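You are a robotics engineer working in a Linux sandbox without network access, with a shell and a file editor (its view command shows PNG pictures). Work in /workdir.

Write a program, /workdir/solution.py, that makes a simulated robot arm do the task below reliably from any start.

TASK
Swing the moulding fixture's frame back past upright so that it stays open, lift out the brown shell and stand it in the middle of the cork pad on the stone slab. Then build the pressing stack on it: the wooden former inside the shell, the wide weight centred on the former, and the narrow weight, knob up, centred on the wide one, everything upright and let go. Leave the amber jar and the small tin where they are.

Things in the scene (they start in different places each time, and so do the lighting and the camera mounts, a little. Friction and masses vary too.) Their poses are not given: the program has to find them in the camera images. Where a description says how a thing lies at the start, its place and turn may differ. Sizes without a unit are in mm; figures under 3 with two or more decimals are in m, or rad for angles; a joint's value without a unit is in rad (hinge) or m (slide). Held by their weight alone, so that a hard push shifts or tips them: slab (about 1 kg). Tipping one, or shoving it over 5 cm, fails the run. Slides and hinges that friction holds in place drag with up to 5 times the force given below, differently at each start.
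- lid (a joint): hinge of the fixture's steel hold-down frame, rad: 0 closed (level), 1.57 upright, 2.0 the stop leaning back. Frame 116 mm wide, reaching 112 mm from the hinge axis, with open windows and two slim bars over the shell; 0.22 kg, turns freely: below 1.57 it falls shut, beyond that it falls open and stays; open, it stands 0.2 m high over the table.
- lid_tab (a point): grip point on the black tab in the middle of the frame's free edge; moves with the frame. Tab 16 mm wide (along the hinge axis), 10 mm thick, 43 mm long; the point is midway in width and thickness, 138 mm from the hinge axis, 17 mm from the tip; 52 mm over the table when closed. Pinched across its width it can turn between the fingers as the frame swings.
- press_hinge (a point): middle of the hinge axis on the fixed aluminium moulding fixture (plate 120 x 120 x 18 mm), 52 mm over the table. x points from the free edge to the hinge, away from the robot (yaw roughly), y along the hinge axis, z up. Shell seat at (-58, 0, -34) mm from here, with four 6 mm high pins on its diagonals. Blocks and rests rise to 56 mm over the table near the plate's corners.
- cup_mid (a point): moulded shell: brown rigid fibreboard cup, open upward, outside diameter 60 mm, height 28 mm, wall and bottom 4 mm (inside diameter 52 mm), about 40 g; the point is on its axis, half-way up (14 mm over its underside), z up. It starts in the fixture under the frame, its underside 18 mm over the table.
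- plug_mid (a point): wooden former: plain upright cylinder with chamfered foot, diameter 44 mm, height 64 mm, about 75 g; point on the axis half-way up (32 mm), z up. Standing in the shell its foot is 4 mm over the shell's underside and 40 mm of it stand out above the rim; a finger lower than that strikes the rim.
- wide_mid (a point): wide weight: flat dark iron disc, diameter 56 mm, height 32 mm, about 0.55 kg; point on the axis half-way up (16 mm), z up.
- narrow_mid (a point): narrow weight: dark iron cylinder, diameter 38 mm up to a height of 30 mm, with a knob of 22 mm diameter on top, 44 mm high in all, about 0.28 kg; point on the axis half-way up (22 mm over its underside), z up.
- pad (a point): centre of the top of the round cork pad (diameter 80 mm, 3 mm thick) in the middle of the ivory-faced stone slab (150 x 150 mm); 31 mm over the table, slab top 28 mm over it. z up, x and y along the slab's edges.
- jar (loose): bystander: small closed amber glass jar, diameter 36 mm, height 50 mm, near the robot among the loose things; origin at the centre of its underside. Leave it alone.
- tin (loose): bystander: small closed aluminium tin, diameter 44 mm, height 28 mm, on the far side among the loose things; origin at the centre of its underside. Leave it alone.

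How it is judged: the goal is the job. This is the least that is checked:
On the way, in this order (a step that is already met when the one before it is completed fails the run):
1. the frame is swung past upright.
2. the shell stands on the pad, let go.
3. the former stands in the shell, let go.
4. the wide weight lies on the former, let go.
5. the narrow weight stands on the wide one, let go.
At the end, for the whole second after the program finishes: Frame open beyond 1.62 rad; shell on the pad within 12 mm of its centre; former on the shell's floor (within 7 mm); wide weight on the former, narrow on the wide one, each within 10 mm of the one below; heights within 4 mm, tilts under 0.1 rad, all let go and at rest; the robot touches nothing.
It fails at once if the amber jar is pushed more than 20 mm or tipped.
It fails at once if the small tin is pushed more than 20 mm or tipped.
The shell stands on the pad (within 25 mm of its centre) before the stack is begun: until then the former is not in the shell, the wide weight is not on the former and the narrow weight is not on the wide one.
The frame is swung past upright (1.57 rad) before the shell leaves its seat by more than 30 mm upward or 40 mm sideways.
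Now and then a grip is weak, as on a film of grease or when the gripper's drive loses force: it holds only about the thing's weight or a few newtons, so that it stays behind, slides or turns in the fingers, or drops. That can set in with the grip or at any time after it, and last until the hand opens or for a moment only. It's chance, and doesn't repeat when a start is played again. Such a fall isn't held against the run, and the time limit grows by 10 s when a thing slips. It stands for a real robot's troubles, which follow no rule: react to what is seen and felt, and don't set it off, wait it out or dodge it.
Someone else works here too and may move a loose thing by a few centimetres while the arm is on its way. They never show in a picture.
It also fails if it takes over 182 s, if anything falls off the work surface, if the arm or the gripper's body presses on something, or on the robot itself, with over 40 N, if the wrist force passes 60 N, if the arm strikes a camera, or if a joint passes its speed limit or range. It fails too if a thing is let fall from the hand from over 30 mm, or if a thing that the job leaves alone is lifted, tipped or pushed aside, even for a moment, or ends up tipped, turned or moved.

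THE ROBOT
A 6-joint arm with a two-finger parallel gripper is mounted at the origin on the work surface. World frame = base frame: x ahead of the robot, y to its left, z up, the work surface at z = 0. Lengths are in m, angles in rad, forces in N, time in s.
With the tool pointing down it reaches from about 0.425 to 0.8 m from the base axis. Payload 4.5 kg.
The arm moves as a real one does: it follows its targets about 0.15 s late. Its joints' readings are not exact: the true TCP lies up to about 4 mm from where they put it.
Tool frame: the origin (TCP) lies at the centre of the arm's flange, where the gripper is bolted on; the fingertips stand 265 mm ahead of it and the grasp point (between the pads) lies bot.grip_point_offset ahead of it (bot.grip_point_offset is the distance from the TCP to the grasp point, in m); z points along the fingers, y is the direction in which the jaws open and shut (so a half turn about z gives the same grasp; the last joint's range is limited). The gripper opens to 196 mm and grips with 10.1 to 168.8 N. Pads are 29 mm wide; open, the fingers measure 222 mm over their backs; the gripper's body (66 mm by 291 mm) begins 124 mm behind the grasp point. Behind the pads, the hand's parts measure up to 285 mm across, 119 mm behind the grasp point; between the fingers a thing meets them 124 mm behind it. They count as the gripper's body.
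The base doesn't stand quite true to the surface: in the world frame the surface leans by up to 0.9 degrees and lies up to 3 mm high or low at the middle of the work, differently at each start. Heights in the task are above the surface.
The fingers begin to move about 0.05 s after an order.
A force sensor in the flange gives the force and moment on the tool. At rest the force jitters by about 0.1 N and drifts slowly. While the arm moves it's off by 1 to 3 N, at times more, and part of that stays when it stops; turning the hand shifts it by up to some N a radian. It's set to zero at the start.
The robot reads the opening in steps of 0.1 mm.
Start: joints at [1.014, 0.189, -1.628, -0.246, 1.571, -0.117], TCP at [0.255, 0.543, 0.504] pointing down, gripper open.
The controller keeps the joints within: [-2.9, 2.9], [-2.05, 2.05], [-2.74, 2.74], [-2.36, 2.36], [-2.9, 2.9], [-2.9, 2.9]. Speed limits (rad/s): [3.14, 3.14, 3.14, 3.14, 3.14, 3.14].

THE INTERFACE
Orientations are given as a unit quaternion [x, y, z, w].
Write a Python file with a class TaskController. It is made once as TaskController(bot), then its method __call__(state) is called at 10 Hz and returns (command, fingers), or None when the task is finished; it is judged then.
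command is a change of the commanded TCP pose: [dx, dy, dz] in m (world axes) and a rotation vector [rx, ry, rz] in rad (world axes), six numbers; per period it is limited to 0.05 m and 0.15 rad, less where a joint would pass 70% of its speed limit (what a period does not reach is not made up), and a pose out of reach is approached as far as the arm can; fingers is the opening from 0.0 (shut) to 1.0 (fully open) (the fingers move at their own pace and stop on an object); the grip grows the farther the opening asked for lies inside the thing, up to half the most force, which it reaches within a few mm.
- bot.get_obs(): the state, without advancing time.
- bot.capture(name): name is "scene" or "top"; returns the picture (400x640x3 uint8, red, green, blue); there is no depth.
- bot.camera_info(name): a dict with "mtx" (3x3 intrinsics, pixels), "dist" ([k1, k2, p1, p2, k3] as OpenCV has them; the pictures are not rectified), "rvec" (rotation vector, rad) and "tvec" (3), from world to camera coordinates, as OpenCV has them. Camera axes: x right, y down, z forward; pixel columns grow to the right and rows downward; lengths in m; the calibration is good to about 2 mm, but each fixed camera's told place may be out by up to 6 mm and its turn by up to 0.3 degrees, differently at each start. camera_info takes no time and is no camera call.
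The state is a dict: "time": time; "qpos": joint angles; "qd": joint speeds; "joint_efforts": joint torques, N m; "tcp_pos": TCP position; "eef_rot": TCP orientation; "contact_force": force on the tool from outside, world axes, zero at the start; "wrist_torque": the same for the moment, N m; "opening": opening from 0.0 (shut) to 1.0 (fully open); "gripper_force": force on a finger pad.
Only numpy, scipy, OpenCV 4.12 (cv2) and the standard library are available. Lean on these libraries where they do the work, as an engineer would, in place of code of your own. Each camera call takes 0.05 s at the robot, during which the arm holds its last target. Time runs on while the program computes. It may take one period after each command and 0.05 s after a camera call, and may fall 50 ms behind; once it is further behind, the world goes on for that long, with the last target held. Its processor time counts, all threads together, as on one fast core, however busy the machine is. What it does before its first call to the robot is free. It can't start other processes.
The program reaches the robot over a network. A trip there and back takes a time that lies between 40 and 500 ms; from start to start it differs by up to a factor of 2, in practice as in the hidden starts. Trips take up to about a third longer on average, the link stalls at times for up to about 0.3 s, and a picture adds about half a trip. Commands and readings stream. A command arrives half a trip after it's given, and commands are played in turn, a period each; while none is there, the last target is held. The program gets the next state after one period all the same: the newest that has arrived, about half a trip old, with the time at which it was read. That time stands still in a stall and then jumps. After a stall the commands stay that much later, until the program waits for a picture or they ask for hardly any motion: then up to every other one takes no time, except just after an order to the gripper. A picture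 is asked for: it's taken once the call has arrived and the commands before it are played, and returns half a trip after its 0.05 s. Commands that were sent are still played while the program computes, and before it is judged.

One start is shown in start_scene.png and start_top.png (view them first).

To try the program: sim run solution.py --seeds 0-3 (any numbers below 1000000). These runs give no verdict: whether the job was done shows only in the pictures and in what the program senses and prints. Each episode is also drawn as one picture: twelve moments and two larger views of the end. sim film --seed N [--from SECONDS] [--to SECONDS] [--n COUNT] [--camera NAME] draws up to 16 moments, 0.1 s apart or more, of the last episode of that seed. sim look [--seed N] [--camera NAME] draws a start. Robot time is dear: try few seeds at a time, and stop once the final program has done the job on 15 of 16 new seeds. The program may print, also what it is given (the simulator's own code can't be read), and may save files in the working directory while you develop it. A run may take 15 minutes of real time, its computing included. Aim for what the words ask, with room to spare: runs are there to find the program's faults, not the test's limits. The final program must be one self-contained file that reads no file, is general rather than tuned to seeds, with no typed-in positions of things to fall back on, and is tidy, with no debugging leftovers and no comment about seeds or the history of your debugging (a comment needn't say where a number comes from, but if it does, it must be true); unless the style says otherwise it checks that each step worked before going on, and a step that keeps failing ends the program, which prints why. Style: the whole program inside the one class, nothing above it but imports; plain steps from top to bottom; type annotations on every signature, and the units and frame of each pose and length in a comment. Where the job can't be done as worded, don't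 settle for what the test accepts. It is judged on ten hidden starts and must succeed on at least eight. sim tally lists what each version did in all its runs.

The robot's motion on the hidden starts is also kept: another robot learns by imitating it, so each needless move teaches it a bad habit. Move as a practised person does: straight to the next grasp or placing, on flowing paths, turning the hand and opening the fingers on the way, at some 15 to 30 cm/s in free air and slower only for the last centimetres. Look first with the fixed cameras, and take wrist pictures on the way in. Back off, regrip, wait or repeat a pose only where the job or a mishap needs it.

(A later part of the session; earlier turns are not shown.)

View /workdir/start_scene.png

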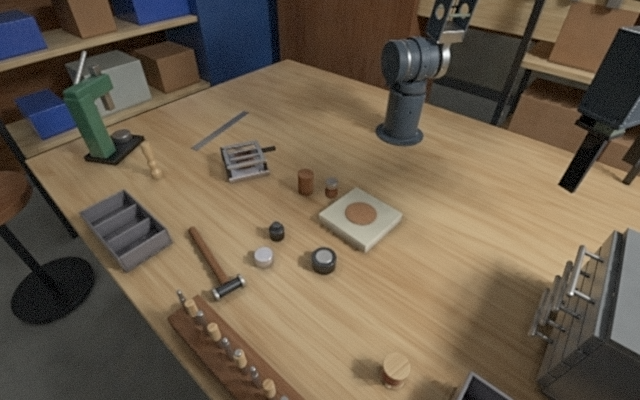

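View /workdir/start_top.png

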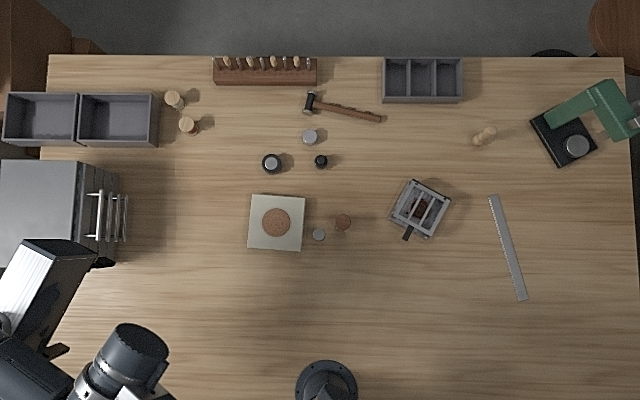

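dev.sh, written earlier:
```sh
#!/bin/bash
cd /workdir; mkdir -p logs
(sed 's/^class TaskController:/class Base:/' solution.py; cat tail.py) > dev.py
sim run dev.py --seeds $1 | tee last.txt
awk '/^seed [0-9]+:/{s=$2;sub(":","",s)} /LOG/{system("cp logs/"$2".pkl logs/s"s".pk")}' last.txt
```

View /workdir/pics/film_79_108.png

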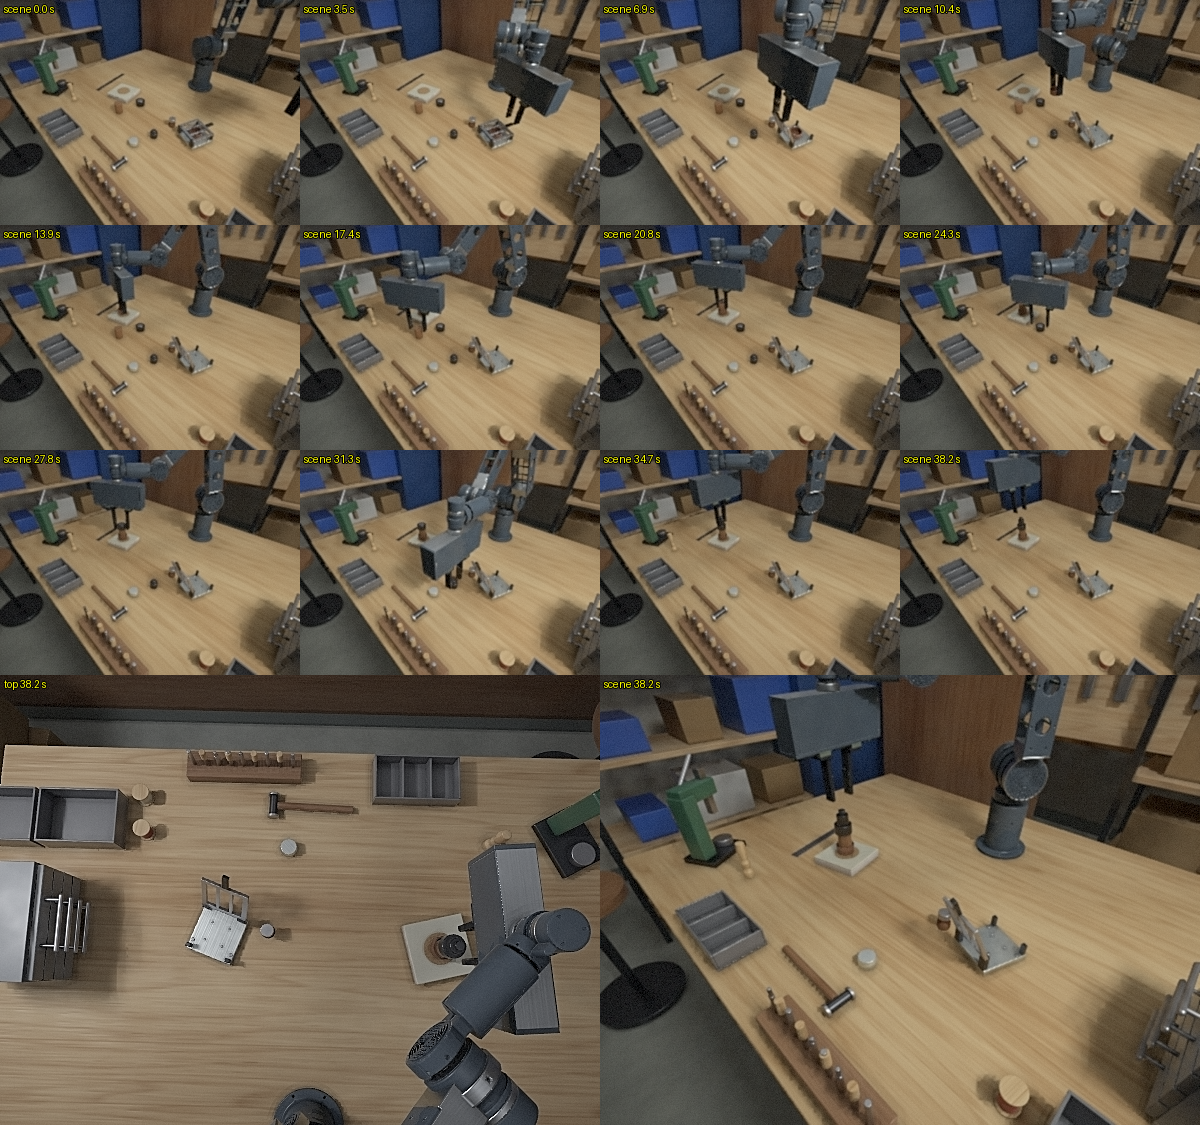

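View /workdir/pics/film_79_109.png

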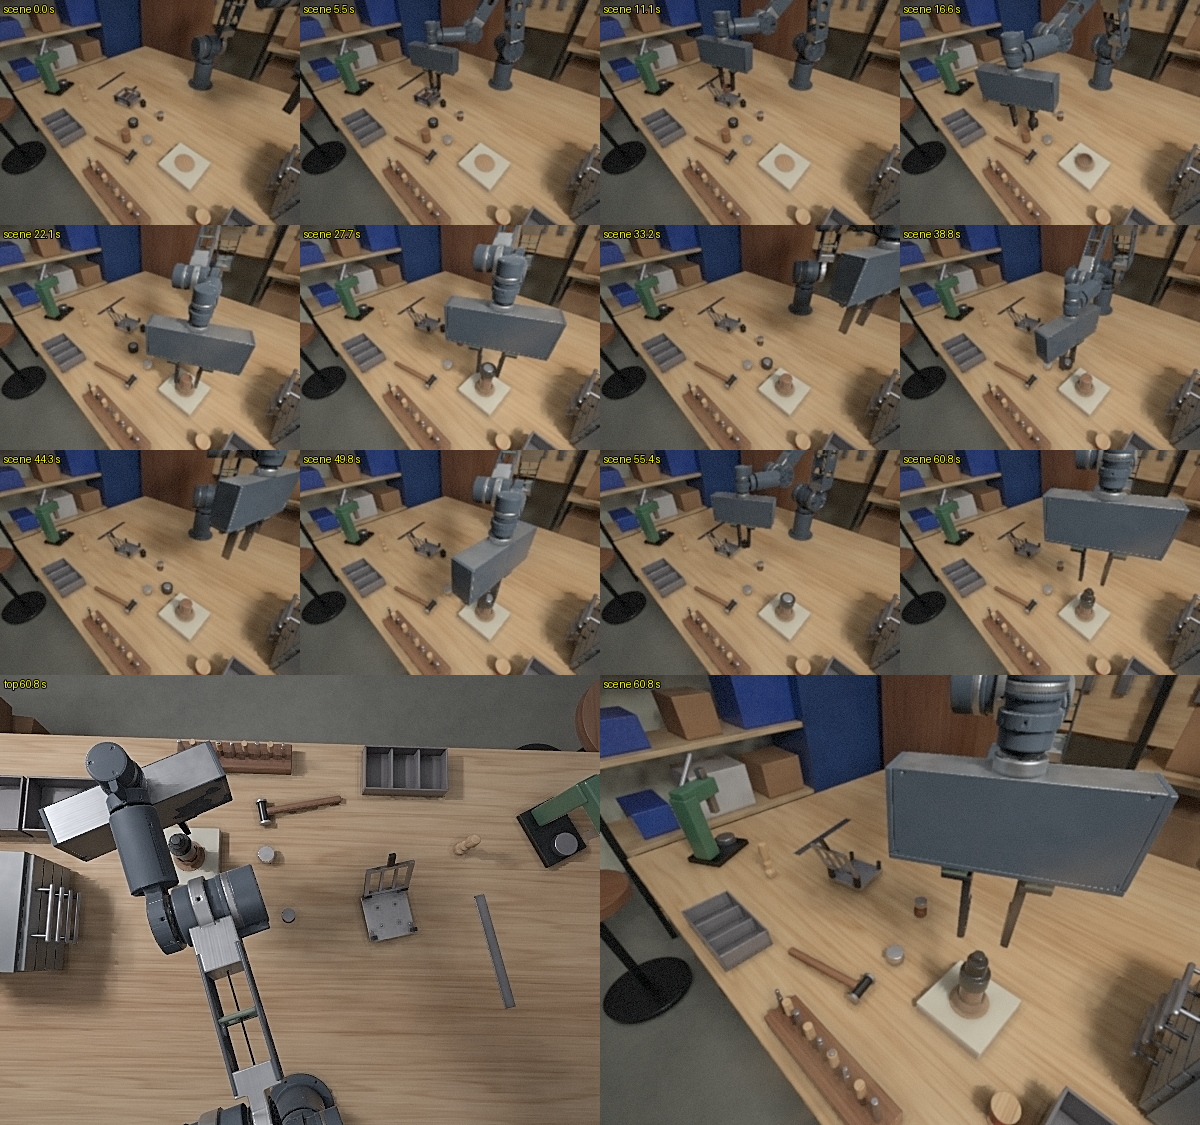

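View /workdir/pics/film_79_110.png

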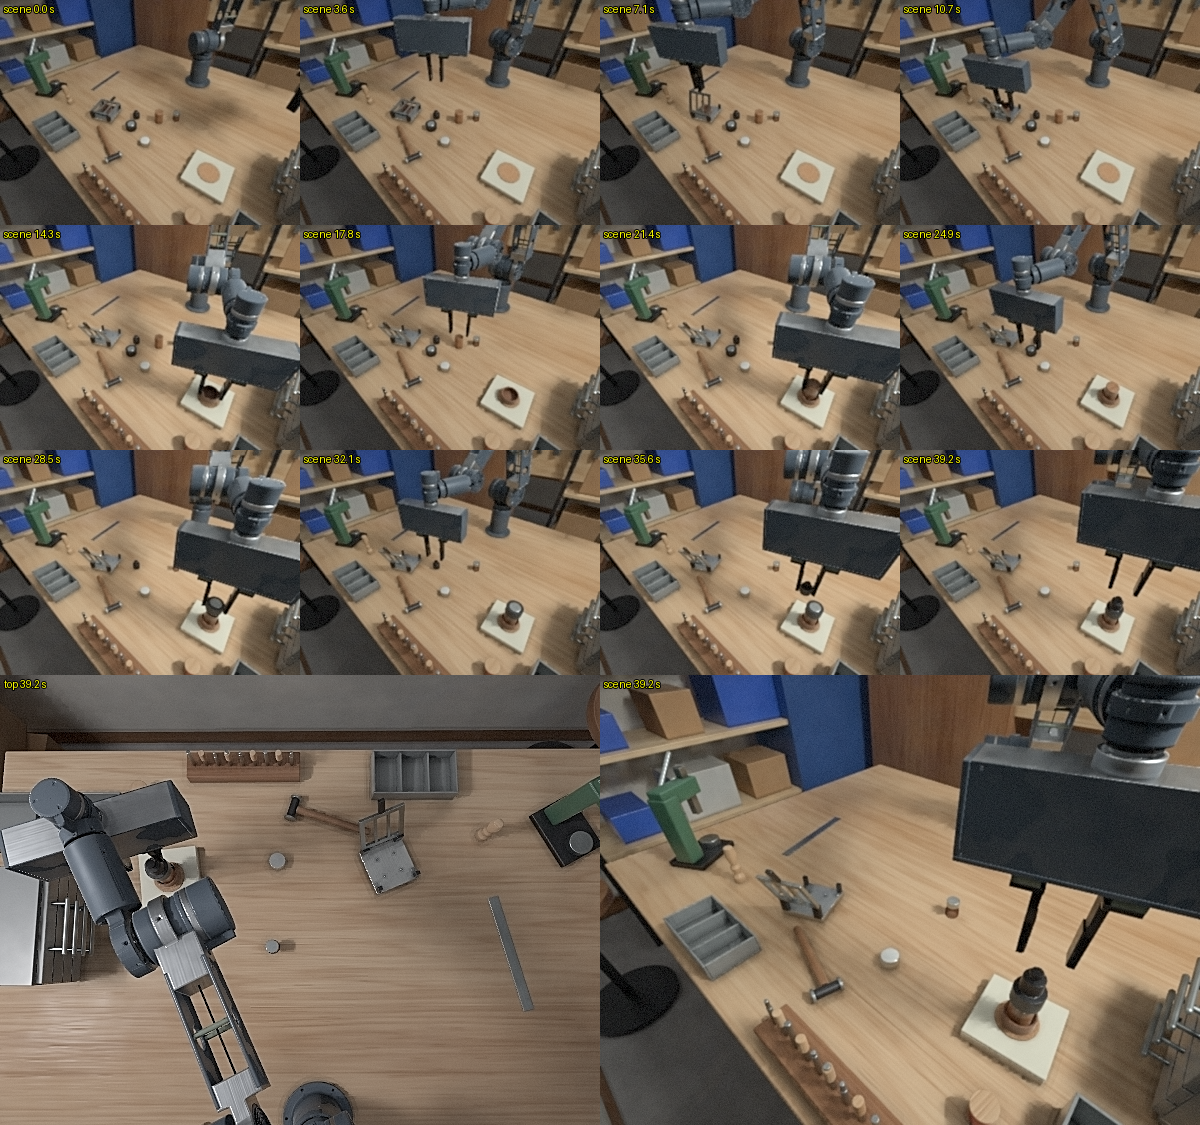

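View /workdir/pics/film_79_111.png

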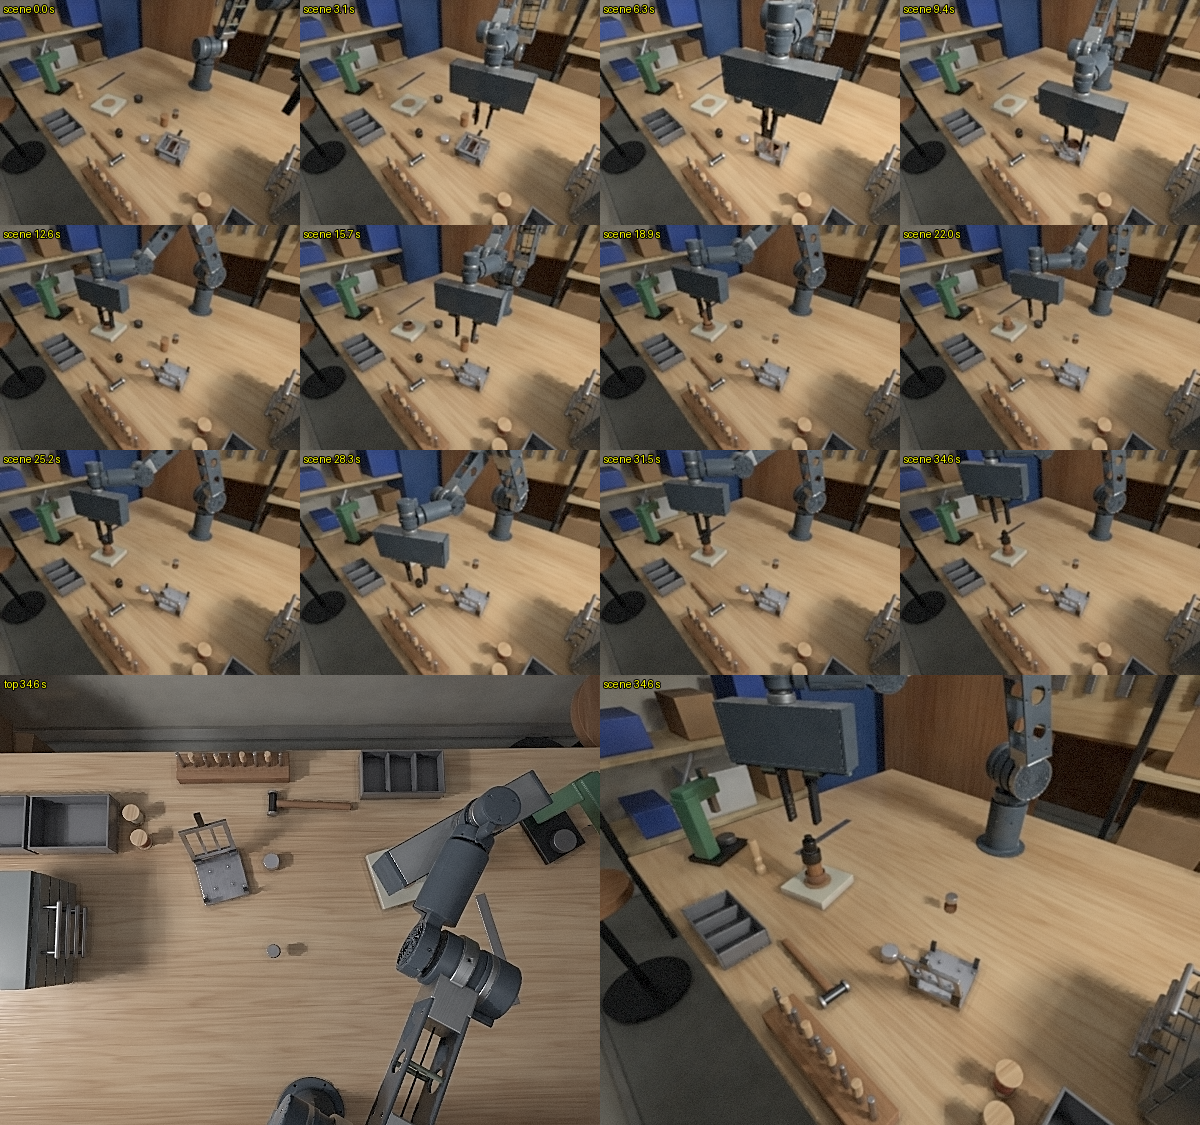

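```bash
cd /workdir && cat tail.py dev.sh ev7.py summ.py; ls logs; ./dev.sh 109-109
```

```text

import pickle as _pk, time as _tm, traceback as _tb
class _Bot:
    def __init__(s,b,o): s.b=b;s.o=o;s.grip_point_offset=b.grip_point_offset
    def camera_info(s,n): return s.b.camera_info(n)
    def get_obs(s): return s.b.get_obs()
    def capture(s,n):
        im=s.b.capture(n); s.o._pics.append((n,im,s.b.get_obs(),len(s.o._log),s.o._snap())); return im
class TaskController(Base):
    def __init__(s,bot):
        s._log=[];s._pics=[];s._id=None
        super().__init__(_Bot(bot,s))
    def _snap(s):
        import copy
        return copy.deepcopy({k:v for k,v in s.__dict__.items() if k not in('bot','steps','cameras','grid','last_view') and k[0]!='_'})
    def _where(s):
        g=s.steps;w=[]
        while g is not None and hasattr(g,'gi_code'):
            w.append(g.gi_code.co_name);g=g.gi_yieldfrom
        return '/'.join(w[1:])
    def _save(s):
        I={n:s.bot.camera_info(n) for n in('top','scene')}
        s._id='%06d'%(abs(I['top']['tvec'][0])*1e9%1e6)
        _pk.dump(dict(log=s._log,pics=s._pics,info=I,end=s._snap()),open('/workdir/logs/%s.pkl'%s._id,'wb'))
    def __call__(s,st):
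        t=_tm.process_time()
        try: r=super().__call__(st)
        except Exception: print(_tb.format_exc()); r=None
        s._log.append((st,s.goal.copy(),s.yaw,s.gap,s._where(),_tm.process_time()-t))
        if len(s._log)==1: s._save(); print('LOG',s._id)
        if r is None or (np.linalg.norm(st['contact_force'])>40 and len(s._log)%2) or len(s._log)%100==0: s._save()
        return r
#!/bin/bash
cd /workdir; mkdir -p logs
(sed 's/^class TaskController:/class Base:/' solution.py; cat tail.py) > dev.py
sim run dev.py --seeds $1 | tee last.txt
awk '/^seed [0-9]+:/{s=$2;sub(":","",s)} /LOG/{system("mv logs/"$2".pkl logs/s"s".pk")}' last.txt
from ev import *
import copy
T=[]
for seed in sys.argv[1:]:
    d,b,c=load(seed)
    b.k=[k for k,p in enumerate(d['pics']) if p[4]['held']=='shell'][0]
    cam,im,st,i,snap=d['pics'][b.k];c.__dict__.update(copy.deepcopy(snap));c.state=st;p=c.look(cam);c.calibrate()
    a=c.at['slab'].copy();y=c.turn['slab'];w=c.sight(p,'slab',a,22);t='%s usual %.1f stayed %.1f wide %.1f %s'%(seed,c.usual_score['slab'],c.evidence(p,'slab',a,.5),w[1],(w[0]-a)*1e3)
    ok=c.track(p,'slab',.6);print(t,ok,(c.at['slab']-a)*1e3,np.linalg.norm(c.at['slab']-a).round(4),'%.2f'%(c.turn['slab']-y),'%.1f'%c.evidence(p,'slab',c.at['slab']))
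    u=c.project(cam,c.on_table(a,.04));M=np.float32([[3,0,190-3*u[0]],[0,3,150-3*u[1]]]);z=cv2.warpAffine(im,M,(380,300),flags=2)
    for q in c.outline(cam,c.parts('slab'),2)[0]@M[:,:2].T+M[:,2]:cv2.circle(z,(int(q[0]),int(q[1])),1,(0,255,0),-1)
    T.append(z)
T+=[T[0]*0]*(-len(T)%5)
cv2.imwrite('z.png',np.vstack([np.hstack(T[i:i+5]) for i in range(0,len(T),5)])[...,::-1])
import pickle,sys,numpy as np,itertools
from scipy.spatial.transform import Rotation as R
for seed in sys.argv[1:]:
    d=pickle.load(open('logs/s%s.pk'%seed,'rb'));print('== seed',seed)
    L=d['log'];out=[]
    for w,g in itertools.groupby(L,lambda l:'/'.join(l[4].split('/')[:-1] if l[4].endswith('step') else l[4].split('/')).replace('/wait','')):
        g=list(g);F=np.array([l[0]['contact_force'] for l in g]);G=[l[0]['gripper_force'] for l in g]
        t='%.1f %s'%(g[0][0]['time'],w.split('/')[-1])
        if g[0][3]<.0596 and ('place' in w or 'follow' in w) and 'release' not in w and max(G)>1:t+='[g%.0f-%.0f]'%(min(G),max(G))
        if 'touch' in w:t+='(n%d)'%len(g)
        if np.ptp(F,axis=0).max()>12:t+=' F%.0f'%np.ptp(F,axis=0).max()
        out.append(t)
    print(' | '.join(out))
s0.pk
s1.pk
s10.pk
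s11.pk
s12.pk
s13.pk
s14.pk
s15.pk
s16.pk
s17.pk
s18.pk
s19.pk
s2.pk
s20.pk
s21.pk
s22.pk
s23.pk
s24.pk
s25.pk
s3.pk
s4.pk
s5.pk
s6.pk
s7.pk
s8.pk
s9.pk
seed 109: ran (56.0 s, 0.69 s of it while the program computed)
  peaks (forces smoothed over 0.04 s; joint_speed as a share of its limit): {'wrist_N': 14.13, 'joint_speed': 0.4}
  printed:
    LOG 782534
    27.7 s: the former is not where it was
    47.2 s: the narrow slipped out of the fingers
    The stack is built.
seed 109 drawn, picture: /workdir/pics/film_80_109.png
1 run
```

```bash
cd /workdir && cat ev.py; cat > ev11.py <<'E'
from ev import *
import copy
T=[]
for seed in sys.argv[1:]:
    d,b,c=load(seed)
    for k,(cam,im,st,i,snap) in enumerate(d['pics']):
        if cam!='scene' or not 0<snap['stacked']<4: continue
        where=d['log'][min(i,len(d['log'])-1)][4]
        if 'recover' in where: continue
        b.k=k
        c.__dict__.update(copy.deepcopy(snap));c.state=st
        try: p=c.look(cam);c.calibrate()
        except Exception as e: print(seed,'err',e);break
        n=c.stacked;below=c.STACK[n-1];a=c.at[below]
        e=[c.evidence(p,x,c.at[x]) for x in c.STACK[:n]]
        es=c.evidence(p,'slab',c.at['slab'])
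        # what a displaced stack would score
        off=[np.array([np.cos(t),np.sin(t)])*r for t in np.arange(0,6.28,.785) for r in(.015,.03)]
        w=max(c.evidence(p,below,a+o) for o in off);ws=max(c.evidence(p,'slab',c.at['slab']+o) for o in off)
        w0=max(c.evidence(p,'shell',c.at['shell']+o) for o in off)
        print(seed,'held' if c.held else 'pick',below,np.round(e,1),'wrong %.1f shellwrong %.1f| slab %.1f usual %.1f wrong %.1f'%(w,w0,es,c.usual_score['slab'],ws))
        if seed=='109':
            u=c.project(cam,c.on_table(a,.07));M=np.float32([[4,0,190-4*u[0]],[0,4,150-4*u[1]]]);z=cv2.warpAffine(im,M,(380,300),flags=2)
            for q in c.outline(cam,c.parts(below),2)[0]@M[:,:2].T+M[:,2]:cv2.circle(z,(int(q[0]),int(q[1])),1,(0,255,0),-1)
            T.append(z)
T+=[T[0]*0]*(-len(T)%4)
cv2.imwrite('z.png',np.vstack([np.hstack(T[i:i+4]) for i in range(0,len(T),4)])[...,::-1])
E
python3 ev11.py 109 1 2 3 7 8 9 10 11 12 13 14 15 16 17 18 19 20 21; python3 summ.py 109 8 9 10 11
```

View /workdir/z.png

```text
import pickle,sys,numpy as np,cv2,solution
np.set_printoptions(precision=2,suppress=True,linewidth=200)
class Bot:
    grip_point_offset=.2538
    def __init__(s,d):s.d=d;s.k=0
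    def camera_info(s,n):return s.d['info'][n]
    def capture(s,n):return s.d['pics'][s.k][1]
    def get_obs(s):return s.d['pics'][s.k][2]
def load(seed):
    d=pickle.load(open('logs/s%s.pk'%seed,'rb'));b=Bot(d);c=solution.TaskController(b)
    for b.k in(0,1):c.look(d['pics'][b.k][0])
    c.__dict__.update(d['end']);return d,b,c
if __name__=='__main__':
  for seed in sys.argv[1:]:
    d,b,c=load(seed);print(seed,c.error*1e3)
    for cam,p,l,px in c.hand_marks: print(cam,round(l,2),p,c.project(cam,p+c.arm_error(p,l,c.error))-px)
    for m in c.marks: print(m[:2],c.project(m[0],c.on_table(c.at[m[1]],m[2]))-m[3])
109 pick shell [1.5] wrong 0.9 shellwrong 0.9| slab 3.5 usual 3.1 wrong 1.9
109 held shell [1.] wrong 0.9 shellwrong 0.9| slab 3.4 usual 3.1 wrong 1.8
109 pick former [0.5 1.7] wrong 0.7 shellwrong 0.7| slab 3.2 usual 3.1 wrong 1.6
109 pick former [0.6 1.7] wrong 0.7 shellwrong 0.6| slab 3.3 usual 3.1 wrong 1.6
109 pick former [0.5 1.7] wrong 0.7 shellwrong 0.7| slab 3.3 usual 3.1 wrong 1.7
109 held former [0.8 0.6] wrong 0.7 shellwrong 0.7| slab 3.3 usual 3.1 wrong 1.6
109 pick wide [0.6 0.3 3.1] wrong 0.9 shellwrong 0.7| slab 3.0 usual 3.1 wrong 1.6
109 pick wide [0.7 0.3 3.1] wrong 0.9 shellwrong 0.7| slab 3.0 usual 3.1 wrong 1.6
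1 pick shell [3.3] wrong 1.5 shellwrong 1.5| slab 2.9 usual 3.1 wrong 2.3
1 held shell [3.3] wrong 1.2 shellwrong 1.2| slab 2.9 usual 3.1 wrong 2.5
1 pick former [1.6 1.9] wrong 1.4 shellwrong 0.8| slab 2.6 usual 3.1 wrong 2.3
1 held former [1.6 1.9] wrong 2.2 shellwrong 0.8| slab 2.6 usual 3.1 wrong 2.3
1 pick wide [1.7 1.3 4.3] wrong 1.8 shellwrong 1.0| slab 2.6 usual 3.1 wrong 2.2
1 held wide [1.6 1.2 4.4] wrong 2.0 shellwrong 0.9| slab 2.6 usual 3.1 wrong 2.2
2 pick shell [0.] wrong 0.0 shellwrong 0.0| slab 0.1 usual 3.3 wrong 0.6
2 held shell [3.1] wrong 2.1 shellwrong 2.1| slab 2.8 usual 3.3 wrong 2.6
3 pick shell [3.5] wrong 1.6 shellwrong 1.6| slab 3.5 usual 3.6 wrong 2.2
3 held shell [2.6] wrong 1.5 shellwrong 1.5| slab 3.5 usual 3.6 wrong 2.2
3 pick former [1.9 2.5] wrong 1.7 shellwrong 1.5| slab 3.3 usual 3.6 wrong 1.8
3 held former [1.8 2. ] wrong 2.3 shellwrong 1.5| slab 3.2 usual 3.6 wrong 2.0
3 pick wide [1.7 1.6 4.7] wrong 2.1 shellwrong 1.5| slab 3.1 usual 3.6 wrong 1.9
3 held wide [1.7 1.5 4.6] wrong 2.4 shellwrong 1.5| slab 3.0 usual 3.6 wrong 1.9
7 pick shell [3.] wrong 1.3 shellwrong 1.3| slab 3.6 usual 4.0 wrong 2.1
8 pick shell [3.] wrong 2.7 shellwrong 2.7| slab 2.8 usual 3.1 wrong 2.2
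8 held shell [2.7] wrong 2.1 shellwrong 2.1| slab 2.8 usual 3.1 wrong 2.3
8 pick former [1.6 2.6] wrong 2.2 shellwrong 1.0| slab 2.5 usual 3.1 wrong 2.0
8 held former [1.  2.6] wrong 2.6 shellwrong 0.9| slab 2.6 usual 3.1 wrong 2.1
8 pick wide [1.5 1.8 4.6] wrong 3.5 shellwrong 1.0| slab 2.4 usual 3.1 wrong 1.9
8 held wide [1.1 1.9 4.3] wrong 3.5 shellwrong 0.9| slab 2.6 usual 3.1 wrong 2.1
9 pick shell [3.] wrong 1.5 shellwrong 1.5| slab 3.8 usual 3.8 wrong 2.1
9 held shell [2.6] wrong 1.5 shellwrong 1.5| slab 3.7 usual 3.8 wrong 2.5
9 pick former [1.3 1.9] wrong 1.6 shellwrong 1.1| slab 3.3 usual 3.8 wrong 2.1
9 held former [1.6 1.5] wrong 1.9 shellwrong 1.0| slab 3.3 usual 3.8 wrong 2.2
9 pick wide [1.3 1.2 4.7] wrong 1.2 shellwrong 1.1| slab 3.2 usual 3.8 wrong 2.2
9 held wide [1.2 1.1 4.6] wrong 1.4 shellwrong 1.1| slab 3.1 usual 3.8 wrong 2.1
10 pick shell [3.] wrong 1.7 shellwrong 1.7| slab 2.6 usual 2.9 wrong 2.2
10 held shell [2.6] wrong 1.7 shellwrong 1.7| slab 2.4 usual 2.9 wrong 2.1
10 pick former [0. 0.] wrong 0.6 shellwrong 0.8| slab 2.5 usual 2.9 wrong 2.0
10 held former [0.8 2.5] wrong 2.4 shellwrong 0.7| slab 2.2 usual 2.9 wrong 1.9
10 pick wide [0.8 1.9 3.3] wrong 2.8 shellwrong 0.7| slab 2.4 usual 2.9 wrong 2.0
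10 held wide [0.8 1.9 3.7] wrong 3.2 shellwrong 0.7| slab 2.3 usual 2.9 wrong 1.9
11 pick shell [3.4] wrong 2.7 shellwrong 2.7| slab 2.5 usual 3.0 wrong 2.2
11 held shell [3.] wrong 2.3 shellwrong 2.3| slab 2.5 usual 3.0 wrong 2.3
11 pick former [0. 0.] wrong 0.0 shellwrong 0.0| slab 0.0 usual 3.0 wrong 0.0
11 held former [1.  2.5] wrong 2.5 shellwrong 0.7| slab 2.3 usual 3.0 wrong 2.1
11 pick wide [1.4 1.5 2.5] wrong 2.3 shellwrong 1.1| slab 2.3 usual 3.0 wrong 2.6
11 held wide [1.  2.  3.6] wrong 3.1 shellwrong 0.8| slab 2.3 usual 3.0 wrong 2.1
12 pick shell [2.9] wrong 1.4 shellwrong 1.4| slab 3.5 usual 3.6 wrong 2.3
12 held shell [3.1] wrong 1.4 shellwrong 1.4| slab 3.2 usual 3.6 wrong 2.7
12 pick former [1.3 2.1] wrong 1.6 shellwrong 0.9| slab 3.1 usual 3.6 wrong 2.3
12 held former [1.7 1.6] wrong 1.7 shellwrong 1.0| slab 3.1 usual 3.6 wrong 2.5
12 pick wide [1.4 0.5 4.5] wrong 1.1 shellwrong 1.4| slab 2.8 usual 3.6 wrong 2.4
12 held wide [1.5 0.5 4.5] wrong 1.6 shellwrong 1.4| slab 2.8 usual 3.6 wrong 2.4
13 pick shell [3.] wrong 1.7 shellwrong 1.7| slab 3.6 usual 3.7 wrong 1.8
13 held shell [2.2] wrong 1.6 shellwrong 1.6| slab 3.3 usual 3.7 wrong 1.7
13 pick former [1.1 2.3] wrong 1.7 shellwrong 1.2| slab 3.2 usual 3.7 wrong 1.5
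13 held former [1.4 1.3] wrong 1.7 shellwrong 1.1| slab 3.1 usual 3.7 wrong 1.5
13 pick wide [1.2 0.8 4.3] wrong 1.2 shellwrong 1.2| slab 2.9 usual 3.7 wrong 1.5
13 pick wide [1.2 0.8 4.3] wrong 1.2 shellwrong 1.2| slab 2.9 usual 3.7 wrong 1.5
13 held wide [1.1 0.9 4.1] wrong 1.2 shellwrong 1.1| slab 2.9 usual 3.7 wrong 1.5
14 pick shell [2.4] wrong 1.0 shellwrong 1.0| slab 3.3 usual 3.5 wrong 1.8
14 pick former [1.1 1.7] wrong 1.4 shellwrong 0.9| slab 3.0 usual 3.5 wrong 1.6
15 pick shell [3.2] wrong 2.0 shellwrong 2.0| slab 2.8 usual 3.3 wrong 1.9
15 pick former [1.2 2. ] wrong 1.8 shellwrong 1.0| slab 2.6 usual 3.3 wrong 1.9
16 pick shell [3.] wrong 1.4 shellwrong 1.4| slab 3.3 usual 3.3 wrong 2.3
16 pick former [1.3 2.1] wrong 1.8 shellwrong 1.1| slab 3.0 usual 3.3 wrong 2.2
17 pick shell [3.7] wrong 3.1 shellwrong 3.1| slab 2.7 usual 3.2 wrong 2.4
17 pick former [0. 0.] wrong 0.0 shellwrong 0.0| slab 2.0 usual 3.2 wrong 1.8
19 pick shell [3.3] wrong 1.6 shellwrong 1.6| slab 4.1 usual 4.3 wrong 2.4
19 pick former [1.5 2.1] wrong 1.6 shellwrong 1.8| slab 3.8 usual 4.3 wrong 1.9
20 pick shell [3.3] wrong 1.9 shellwrong 1.9| slab 3.7 usual 3.8 wrong 2.1
20 pick former [1.6 2.5] wrong 1.7 shellwrong 1.7| slab 3.3 usual 3.8 wrong 1.9
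21 pick shell [2.5] wrong 2.3 shellwrong 2.3| slab 2.7 usual 3.1 wrong 2.3
21 pick former [0.8 2.2] wrong 2.2 shellwrong 0.9| slab 2.3 usual 3.1 wrong 1.9
== seed 109
0.0 play | 4.3 observe | 4.5 play | 5.3 grip | 5.8 play[g16-19] F17 | 7.6 open_frame | 7.8 release | 8.2 play | 9.9 grip | 10.4 play | 13.2 observe | 13.4 touch_down(n10) | 14.6 release | 14.8 play | 16.5 observe | 16.7 play | 17.7 grip | 18.2 play | 19.9 observe | 20.1 touch_down(n16) | 21.8 release | 22.0 play | 24.0 observe | 24.2 play | 25.0 grip | 25.5 play | 27.4 observe | 27.6 play | 29.5 touch_down(n14) | 30.9 release | 31.2 release | 31.3 play | 34.0 recover | 34.2 play | 37.4 observe | 37.6 play | 38.3 grip | 38.8 play | 40.1 observe | 40.3 touch_down(n15) | 42.0 release | 42.4 play | 45.0 observe | 45.2 play | 46.1 grip | 46.6 play | 47.2 release | 47.5 play | 48.4 observe | 48.5 play | 49.4 grip | 49.9 play | 52.2 touch_down(n12) | 53.4 release | 53.6 play | 54.3 withdraw | 54.5 
== seed 8
0.0 play | 2.7 observe | 2.9 play | 3.8 grip | 4.3 play[g16-18] F18 | 6.1 open_frame | 6.3 release | 6.6 play | 8.3 grip | 8.7 play | 11.3 observe | 11.5 play[g75-75] | 12.0 touch_down(n9) | 12.9 release | 13.1 play | 14.4 observe | 14.6 play | 15.6 grip | 16.1 play | 17.5 observe | 17.6 touch_down(n18) | 19.7 release | 19.9 play | 21.8 observe | 22.0 play | 22.8 grip | 23.3 play F12 | 24.9 observe | 25.1 touch_down(n14) | 26.6 release | 26.9 play | 28.3 observe | 28.5 play | 29.3 grip | 29.8 play | 31.1 observe | 31.3 touch_down(n13) | 32.8 release | 33.0 play | 33.7 withdraw | 33.9 
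== seed 9
0.0 play | 4.7 observe | 4.9 play | 5.7 grip | 6.2 play[g15-17] F19 | 8.0 open_frame | 8.2 release | 8.5 play | 10.2 grip | 10.7 play | 13.6 observe | 13.8 play[g75-75] | 14.5 touch_down(n16) | 16.1 release | 16.3 play | 18.1 observe | 18.3 play | 19.3 grip | 19.8 play | 21.6 observe | 21.8 touch_down(n19) | 23.8 release | 24.0 play | 25.6 observe | 25.8 play | 26.6 grip | 27.1 play | 28.6 observe | 28.8 touch_down(n15) | 30.4 release | 30.6 play | 33.0 observe | 33.1 play | 34.0 grip | 34.5 play | 36.7 observe | 36.9 touch_down(n18) | 38.9 release | 39.1 play | 39.8 withdraw | 40.0 
== seed 10
0.0 play | 3.2 observe | 3.4 play | 4.2 grip | 4.6 play[g10-20] F25 | 6.4 open_frame | 6.6 release | 6.9 play | 8.6 grip | 9.0 play F16 | 9.6 release | 9.9 play | 11.1 grip | 11.6 play | 14.4 observe | 14.6 touch_down(n12) | 15.9 release | 16.1 play | 18.1 observe | 18.3 play | 19.2 grip | 19.7 play | 21.6 observe | 21.8 touch_down(n19) | 23.9 release | 24.1 play | 26.1 observe | 26.3 play | 27.0 grip | 27.5 play | 29.4 observe | 29.6 touch_down(n9) | 30.6 release | 30.8 play | 32.7 observe | 33.0 play | 33.9 grip | 34.4 play | 36.1 observe | 36.3 touch_down(n17) | 38.1 release | 38.3 play | 39.0 withdraw | 39.2 release | 39.5 play | 43.4 recover | 43.5 
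== seed 11
0.0 play | 2.5 observe | 2.7 play | 3.6 grip | 4.1 play[g14-17] F15 | 5.9 open_frame | 6.1 release | 6.4 play | 8.1 grip | 8.6 play | 12.0 observe | 12.2 touch_down(n12) | 13.6 release | 13.8 play | 16.3 observe | 16.5 play | 17.4 grip | 18.0 play | 20.5 observe | 20.7 touch_down(n17) | 22.5 release | 22.7 play | 24.9 observe | 25.1 play | 25.9 grip | 26.4 play | 28.5 observe | 28.7 touch_down(n16) | 30.4 release | 30.6 play | 32.1 observe | 32.3 play | 33.2 grip | 33.7 play | 35.1 observe | 35.3 touch_down(n15) | 36.9 release | 37.1 play | 37.8 withdraw | 38.0
```

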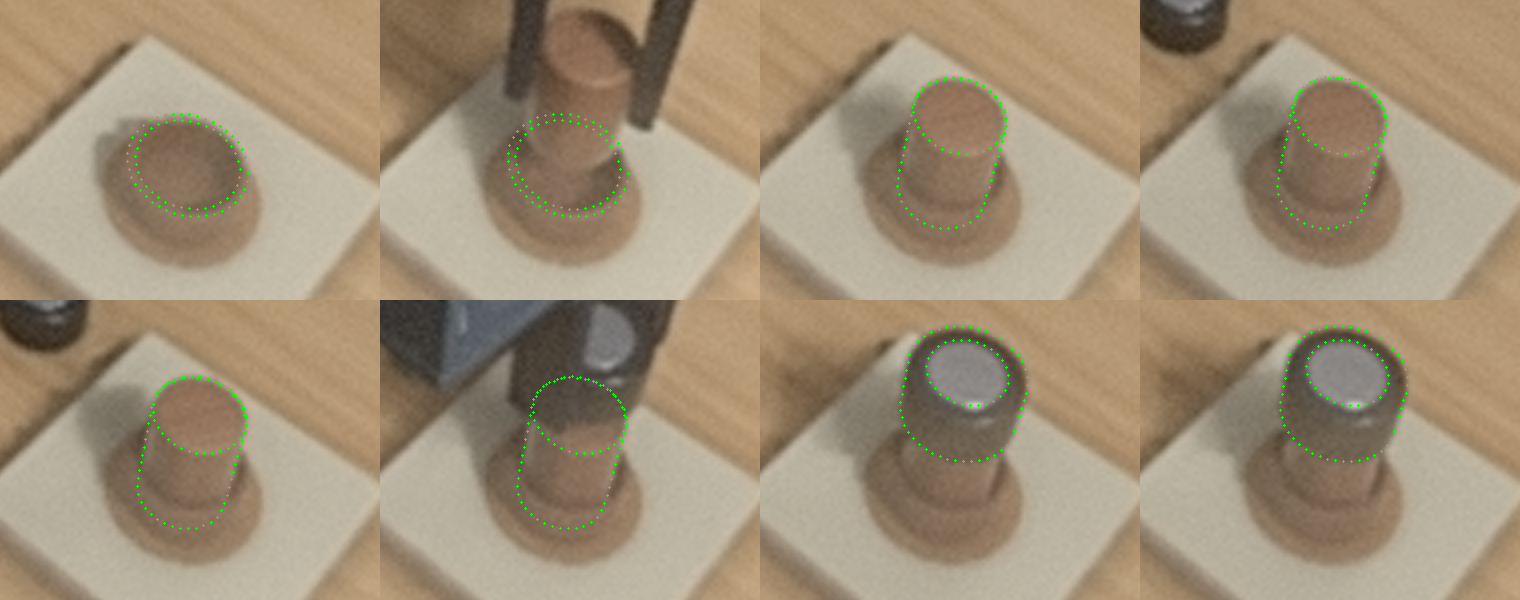

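```bash
cd /workdir && cat > ev12.py <<'E'
from ev import *
import copy
rng=np.random.default_rng(0);tp=n=0
for seed in sys.argv[1:]:
    d,b,c=load(seed)
    for k,(cam,im,st,i,snap) in enumerate(d['pics']):
        if cam!='scene' or not 0<snap['stacked']<4: continue
        if 'recover' in d['log'][min(i,len(d['log'])-1)][4]: continue
        b.k=k
        c.__dict__.update(copy.deepcopy(snap));c.state=st;p=c.look(cam);c.calibrate()
        keep=copy.deepcopy((c.at,c.marks));a=c.at['slab'].copy()
        view=dict(p,clear=p['clear'].copy())
        for o,w in c.WIDTH.items():
            if o!=c.held:c.hide(view,[c.posed(o,c.drum(w/2,0,c.HEIGHT[o]))])
        stay=max(c.evidence(q,'slab',a,.5) for q in(p,view));th=c.sight(view,'slab',a,28)[0];th,best,_=c.sight(view,'slab',th,3)
        ok=c.track(p,'slab',.6);mv=np.linalg.norm(c.at['slab']-a)*1e3
        res=[]
        for _ in range(3):
            c.at,c.marks=copy.deepcopy(keep);t=rng.uniform(0,6.28);o=rng.uniform(.015,.035)*np.array([np.cos(t),np.sin(t)])
            for x in('slab',)+c.STACK[:c.stacked]:c.at[x]=c.at[x]+o
            c.track(p,'slab',.6);res.append(np.linalg.norm(c.at['slab']-a)*1e3)
        print(seed,'held' if c.held else 'pick',c.stacked,'stay %.1f best %.1f at %.0f mm usual %.1f'%(stay,best,np.linalg.norm(th-a)*1e3,c.usual_score['slab']),ok,'moved %.0f'%mv,'| shifted->err',np.round(res))
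E
python3 ev12.py 109 1 2 3 7 8 9 10 11 12 13 14 15 16 17 19 20 21
```

```text
109 pick 1 stay 3.8 best 3.8 at 0 mm usual 3.1 True moved 0 | shifted->err [0. 1. 0.]
109 held 1 stay 3.5 best 3.5 at 0 mm usual 3.1 True moved 0 | shifted->err [0. 0. 0.]
109 pick 2 stay 3.7 best 3.7 at 0 mm usual 3.1 True moved 0 | shifted->err [0. 0. 0.]
109 pick 2 stay 3.7 best 3.7 at 0 mm usual 3.1 True moved 0 | shifted->err [0. 0. 0.]
109 pick 2 stay 3.8 best 3.8 at 0 mm usual 3.1 True moved 0 | shifted->err [0. 1. 0.]
109 held 2 stay 3.5 best 3.5 at 0 mm usual 3.1 True moved 0 | shifted->err [1. 1. 0.]
109 pick 3 stay 3.6 best 3.6 at 0 mm usual 3.1 True moved 0 | shifted->err [0. 1. 0.]
109 pick 3 stay 3.6 best 3.6 at 0 mm usual 3.1 True moved 0 | shifted->err [0. 1. 1.]
1 pick 1 stay 3.2 best 3.2 at 1 mm usual 3.1 True moved 0 | shifted->err [18.  1.  1.]
1 held 1 stay 3.0 best 3.0 at 1 mm usual 3.1 True moved 0 | shifted->err [ 2.  2. 18.]
1 pick 2 stay 3.1 best 3.1 at 1 mm usual 3.1 True moved 0 | shifted->err [ 2. 18. 17.]
1 held 2 stay 3.0 best 3.0 at 1 mm usual 3.1 True moved 0 | shifted->err [18.  2.  1.]
1 pick 3 stay 3.0 best 3.0 at 1 mm usual 3.1 True moved 0 | shifted->err [2. 2. 1.]
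1 held 3 stay 3.0 best 3.0 at 1 mm usual 3.1 True moved 0 | shifted->err [17.  2.  1.]
2 pick 1 stay 0.1 best 0.8 at 143 mm usual 3.3 False moved 0 | shifted->err [30. 34. 30.]
2 held 1 stay 3.2 best 3.2 at 1 mm usual 3.3 True moved 0 | shifted->err [9. 8. 9.]
3 pick 1 stay 3.9 best 3.9 at 0 mm usual 3.6 True moved 0 | shifted->err [1. 0. 1.]
3 held 1 stay 3.6 best 3.6 at 0 mm usual 3.6 True moved 0 | shifted->err [0. 1. 1.]
3 pick 2 stay 3.9 best 3.9 at 0 mm usual 3.6 True moved 0 | shifted->err [0. 0. 1.]
3 held 2 stay 3.6 best 3.6 at 0 mm usual 3.6 True moved 0 | shifted->err [1. 0. 1.]
3 pick 3 stay 3.7 best 3.7 at 0 mm usual 3.6 True moved 0 | shifted->err [1. 0. 1.]
3 held 3 stay 3.6 best 3.6 at 0 mm usual 3.6 True moved 0 | shifted->err [1. 1. 0.]
7 pick 1 stay 4.1 best 4.1 at 0 mm usual 4.0 True moved 0 | shifted->err [0. 1. 0.]
8 pick 1 stay 3.2 best 3.2 at 0 mm usual 3.1 True moved 0 | shifted->err [1. 0. 1.]
8 held 1 stay 3.2 best 3.2 at 0 mm usual 3.1 True moved 0 | shifted->err [ 1. 25.  1.]
8 pick 2 stay 3.1 best 3.1 at 1 mm usual 3.1 True moved 0 | shifted->err [ 0. 26.  1.]
8 held 2 stay 3.2 best 3.2 at 0 mm usual 3.1 True moved 0 | shifted->err [1. 1. 1.]
8 pick 3 stay 3.0 best 3.0 at 1 mm usual 3.1 True moved 0 | shifted->err [ 1.  2. 26.]
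8 held 3 stay 3.1 best 3.1 at 1 mm usual 3.1 True moved 0 | shifted->err [3. 2. 2.]
9 pick 1 stay 4.1 best 4.1 at 0 mm usual 3.8 True moved 0 | shifted->err [1. 0. 1.]
9 held 1 stay 3.8 best 3.8 at 0 mm usual 3.8 True moved 0 | shifted->err [0. 1. 0.]
9 pick 2 stay 3.8 best 3.8 at 0 mm usual 3.8 True moved 0 | shifted->err [0. 0. 0.]
9 held 2 stay 3.8 best 3.8 at 0 mm usual 3.8 True moved 0 | shifted->err [0. 0. 0.]
9 pick 3 stay 3.8 best 3.8 at 0 mm usual 3.8 True moved 0 | shifted->err [1. 0. 0.]
9 held 3 stay 3.7 best 3.8 at 0 mm usual 3.8 True moved 0 | shifted->err [0. 0. 0.]
10 pick 1 stay 3.0 best 3.0 at 2 mm usual 2.9 True moved 0 | shifted->err [2. 2. 2.]
10 held 1 stay 2.7 best 2.7 at 2 mm usual 2.9 True moved 0 | shifted->err [ 4. 22.  4.]
10 pick 2 stay 2.5 best 2.4 at 2 mm usual 2.9 True moved 0 | shifted->err [0. 2. 1.]
10 held 2 stay 2.7 best 2.7 at 2 mm usual 2.9 True moved 0 | shifted->err [1. 4. 2.]
10 pick 3 stay 2.8 best 2.9 at 2 mm usual 2.9 True moved 0 | shifted->err [2. 2. 2.]
10 held 3 stay 2.7 best 2.8 at 4 mm usual 2.9 True moved 0 | shifted->err [2. 4. 4.]
11 pick 1 stay 2.8 best 2.8 at 2 mm usual 3.0 True moved 0 | shifted->err [ 2. 30. 31.]
11 held 1 stay 2.9 best 2.9 at 32 mm usual 3.0 True moved 0 | shifted->err [31.  3.  3.]
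11 pick 2 stay 0.0 best 0.4 at 184 mm usual 3.0 False moved 0 | shifted->err [31. 21. 20.]
11 held 2 stay 2.8 best 2.8 at 31 mm usual 3.0 True moved 0 | shifted->err [31.  2. 31.]
11 pick 3 stay 2.9 best 3.5 at 32 mm usual 3.0 True moved 32 | shifted->err [31. 32. 31.]
11 held 3 stay 2.9 best 2.9 at 32 mm usual 3.0 True moved 0 | shifted->err [31. 33. 32.]
12 pick 1 stay 3.7 best 3.7 at 0 mm usual 3.6 True moved 0 | shifted->err [0. 0. 1.]
12 held 1 stay 3.3 best 3.3 at 0 mm usual 3.6 True moved 0 | shifted->err [1. 0. 0.]
12 pick 2 stay 3.5 best 3.5 at 0 mm usual 3.6 True moved 0 | shifted->err [0. 1. 0.]
12 held 2 stay 3.3 best 3.3 at 1 mm usual 3.6 True moved 0 | shifted->err [1. 1. 0.]
12 pick 3 stay 3.4 best 3.4 at 0 mm usual 3.6 True moved 0 | shifted->err [0. 1. 1.]
12 held 3 stay 3.3 best 3.3 at 0 mm usual 3.6 True moved 0 | shifted->err [10.  0.  1.]
13 pick 1 stay 3.7 best 3.7 at 1 mm usual 3.7 True moved 0 | shifted->err [1. 1. 1.]
13 held 1 stay 3.3 best 3.3 at 1 mm usual 3.7 True moved 0 | shifted->err [1. 0. 0.]
13 pick 2 stay 3.6 best 3.5 at 1 mm usual 3.7 True moved 0 | shifted->err [1. 1. 0.]
13 held 2 stay 3.3 best 3.3 at 1 mm usual 3.7 True moved 0 | shifted->err [1. 1. 1.]
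13 pick 3 stay 3.4 best 3.4 at 1 mm usual 3.7 True moved 0 | shifted->err [1. 1. 0.]
13 pick 3 stay 3.4 best 3.4 at 1 mm usual 3.7 True moved 0 | shifted->err [0. 1. 1.]
13 held 3 stay 3.4 best 3.3 at 1 mm usual 3.7 True moved 0 | shifted->err [0. 1. 0.]
14 pick 1 stay 3.7 best 3.7 at 1 mm usual 3.5 True moved 0 | shifted->err [1. 1. 1.]
14 pick 2 stay 3.5 best 3.5 at 1 mm usual 3.5 True moved 0 | shifted->err [1. 1. 1.]
15 pick 1 stay 3.1 best 3.1 at 1 mm usual 3.3 True moved 0 | shifted->err [1. 1. 1.]
15 pick 2 stay 3.1 best 3.1 at 1 mm usual 3.3 True moved 0 | shifted->err [1. 1. 1.]
16 pick 1 stay 3.6 best 3.6 at 0 mm usual 3.3 True moved 0 | shifted->err [1. 0. 1.]
16 pick 2 stay 3.5 best 3.5 at 0 mm usual 3.3 True moved 0 | shifted->err [0. 0. 0.]
17 pick 1 stay 3.0 best 3.1 at 3 mm usual 3.2 True moved 0 | shifted->err [2. 3. 3.]
17 pick 2 stay 1.9 best 2.1 at 78 mm usual 3.2 True moved 0 | shifted->err [78. 77. 78.]
19 pick 1 stay 4.5 best 4.6 at 0 mm usual 4.3 True moved 0 | shifted->err [1. 0. 0.]
19 pick 2 stay 4.5 best 4.5 at 0 mm usual 4.3 True moved 0 | shifted->err [0. 0. 0.]
20 pick 1 stay 3.9 best 4.0 at 0 mm usual 3.8 True moved 0 | shifted->err [0. 0. 0.]
20 pick 2 stay 3.8 best 3.8 at 0 mm usual 3.8 True moved 0 | shifted->err [0. 0. 0.]
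21 pick 1 stay 3.3 best 3.3 at 5 mm usual 3.1 True moved 0 | shifted->err [1. 1. 3.]
21 pick 2 stay 2.9 best 3.0 at 4 mm usual 3.1 True moved 0 | shifted->err [29.  3. 28.]
```

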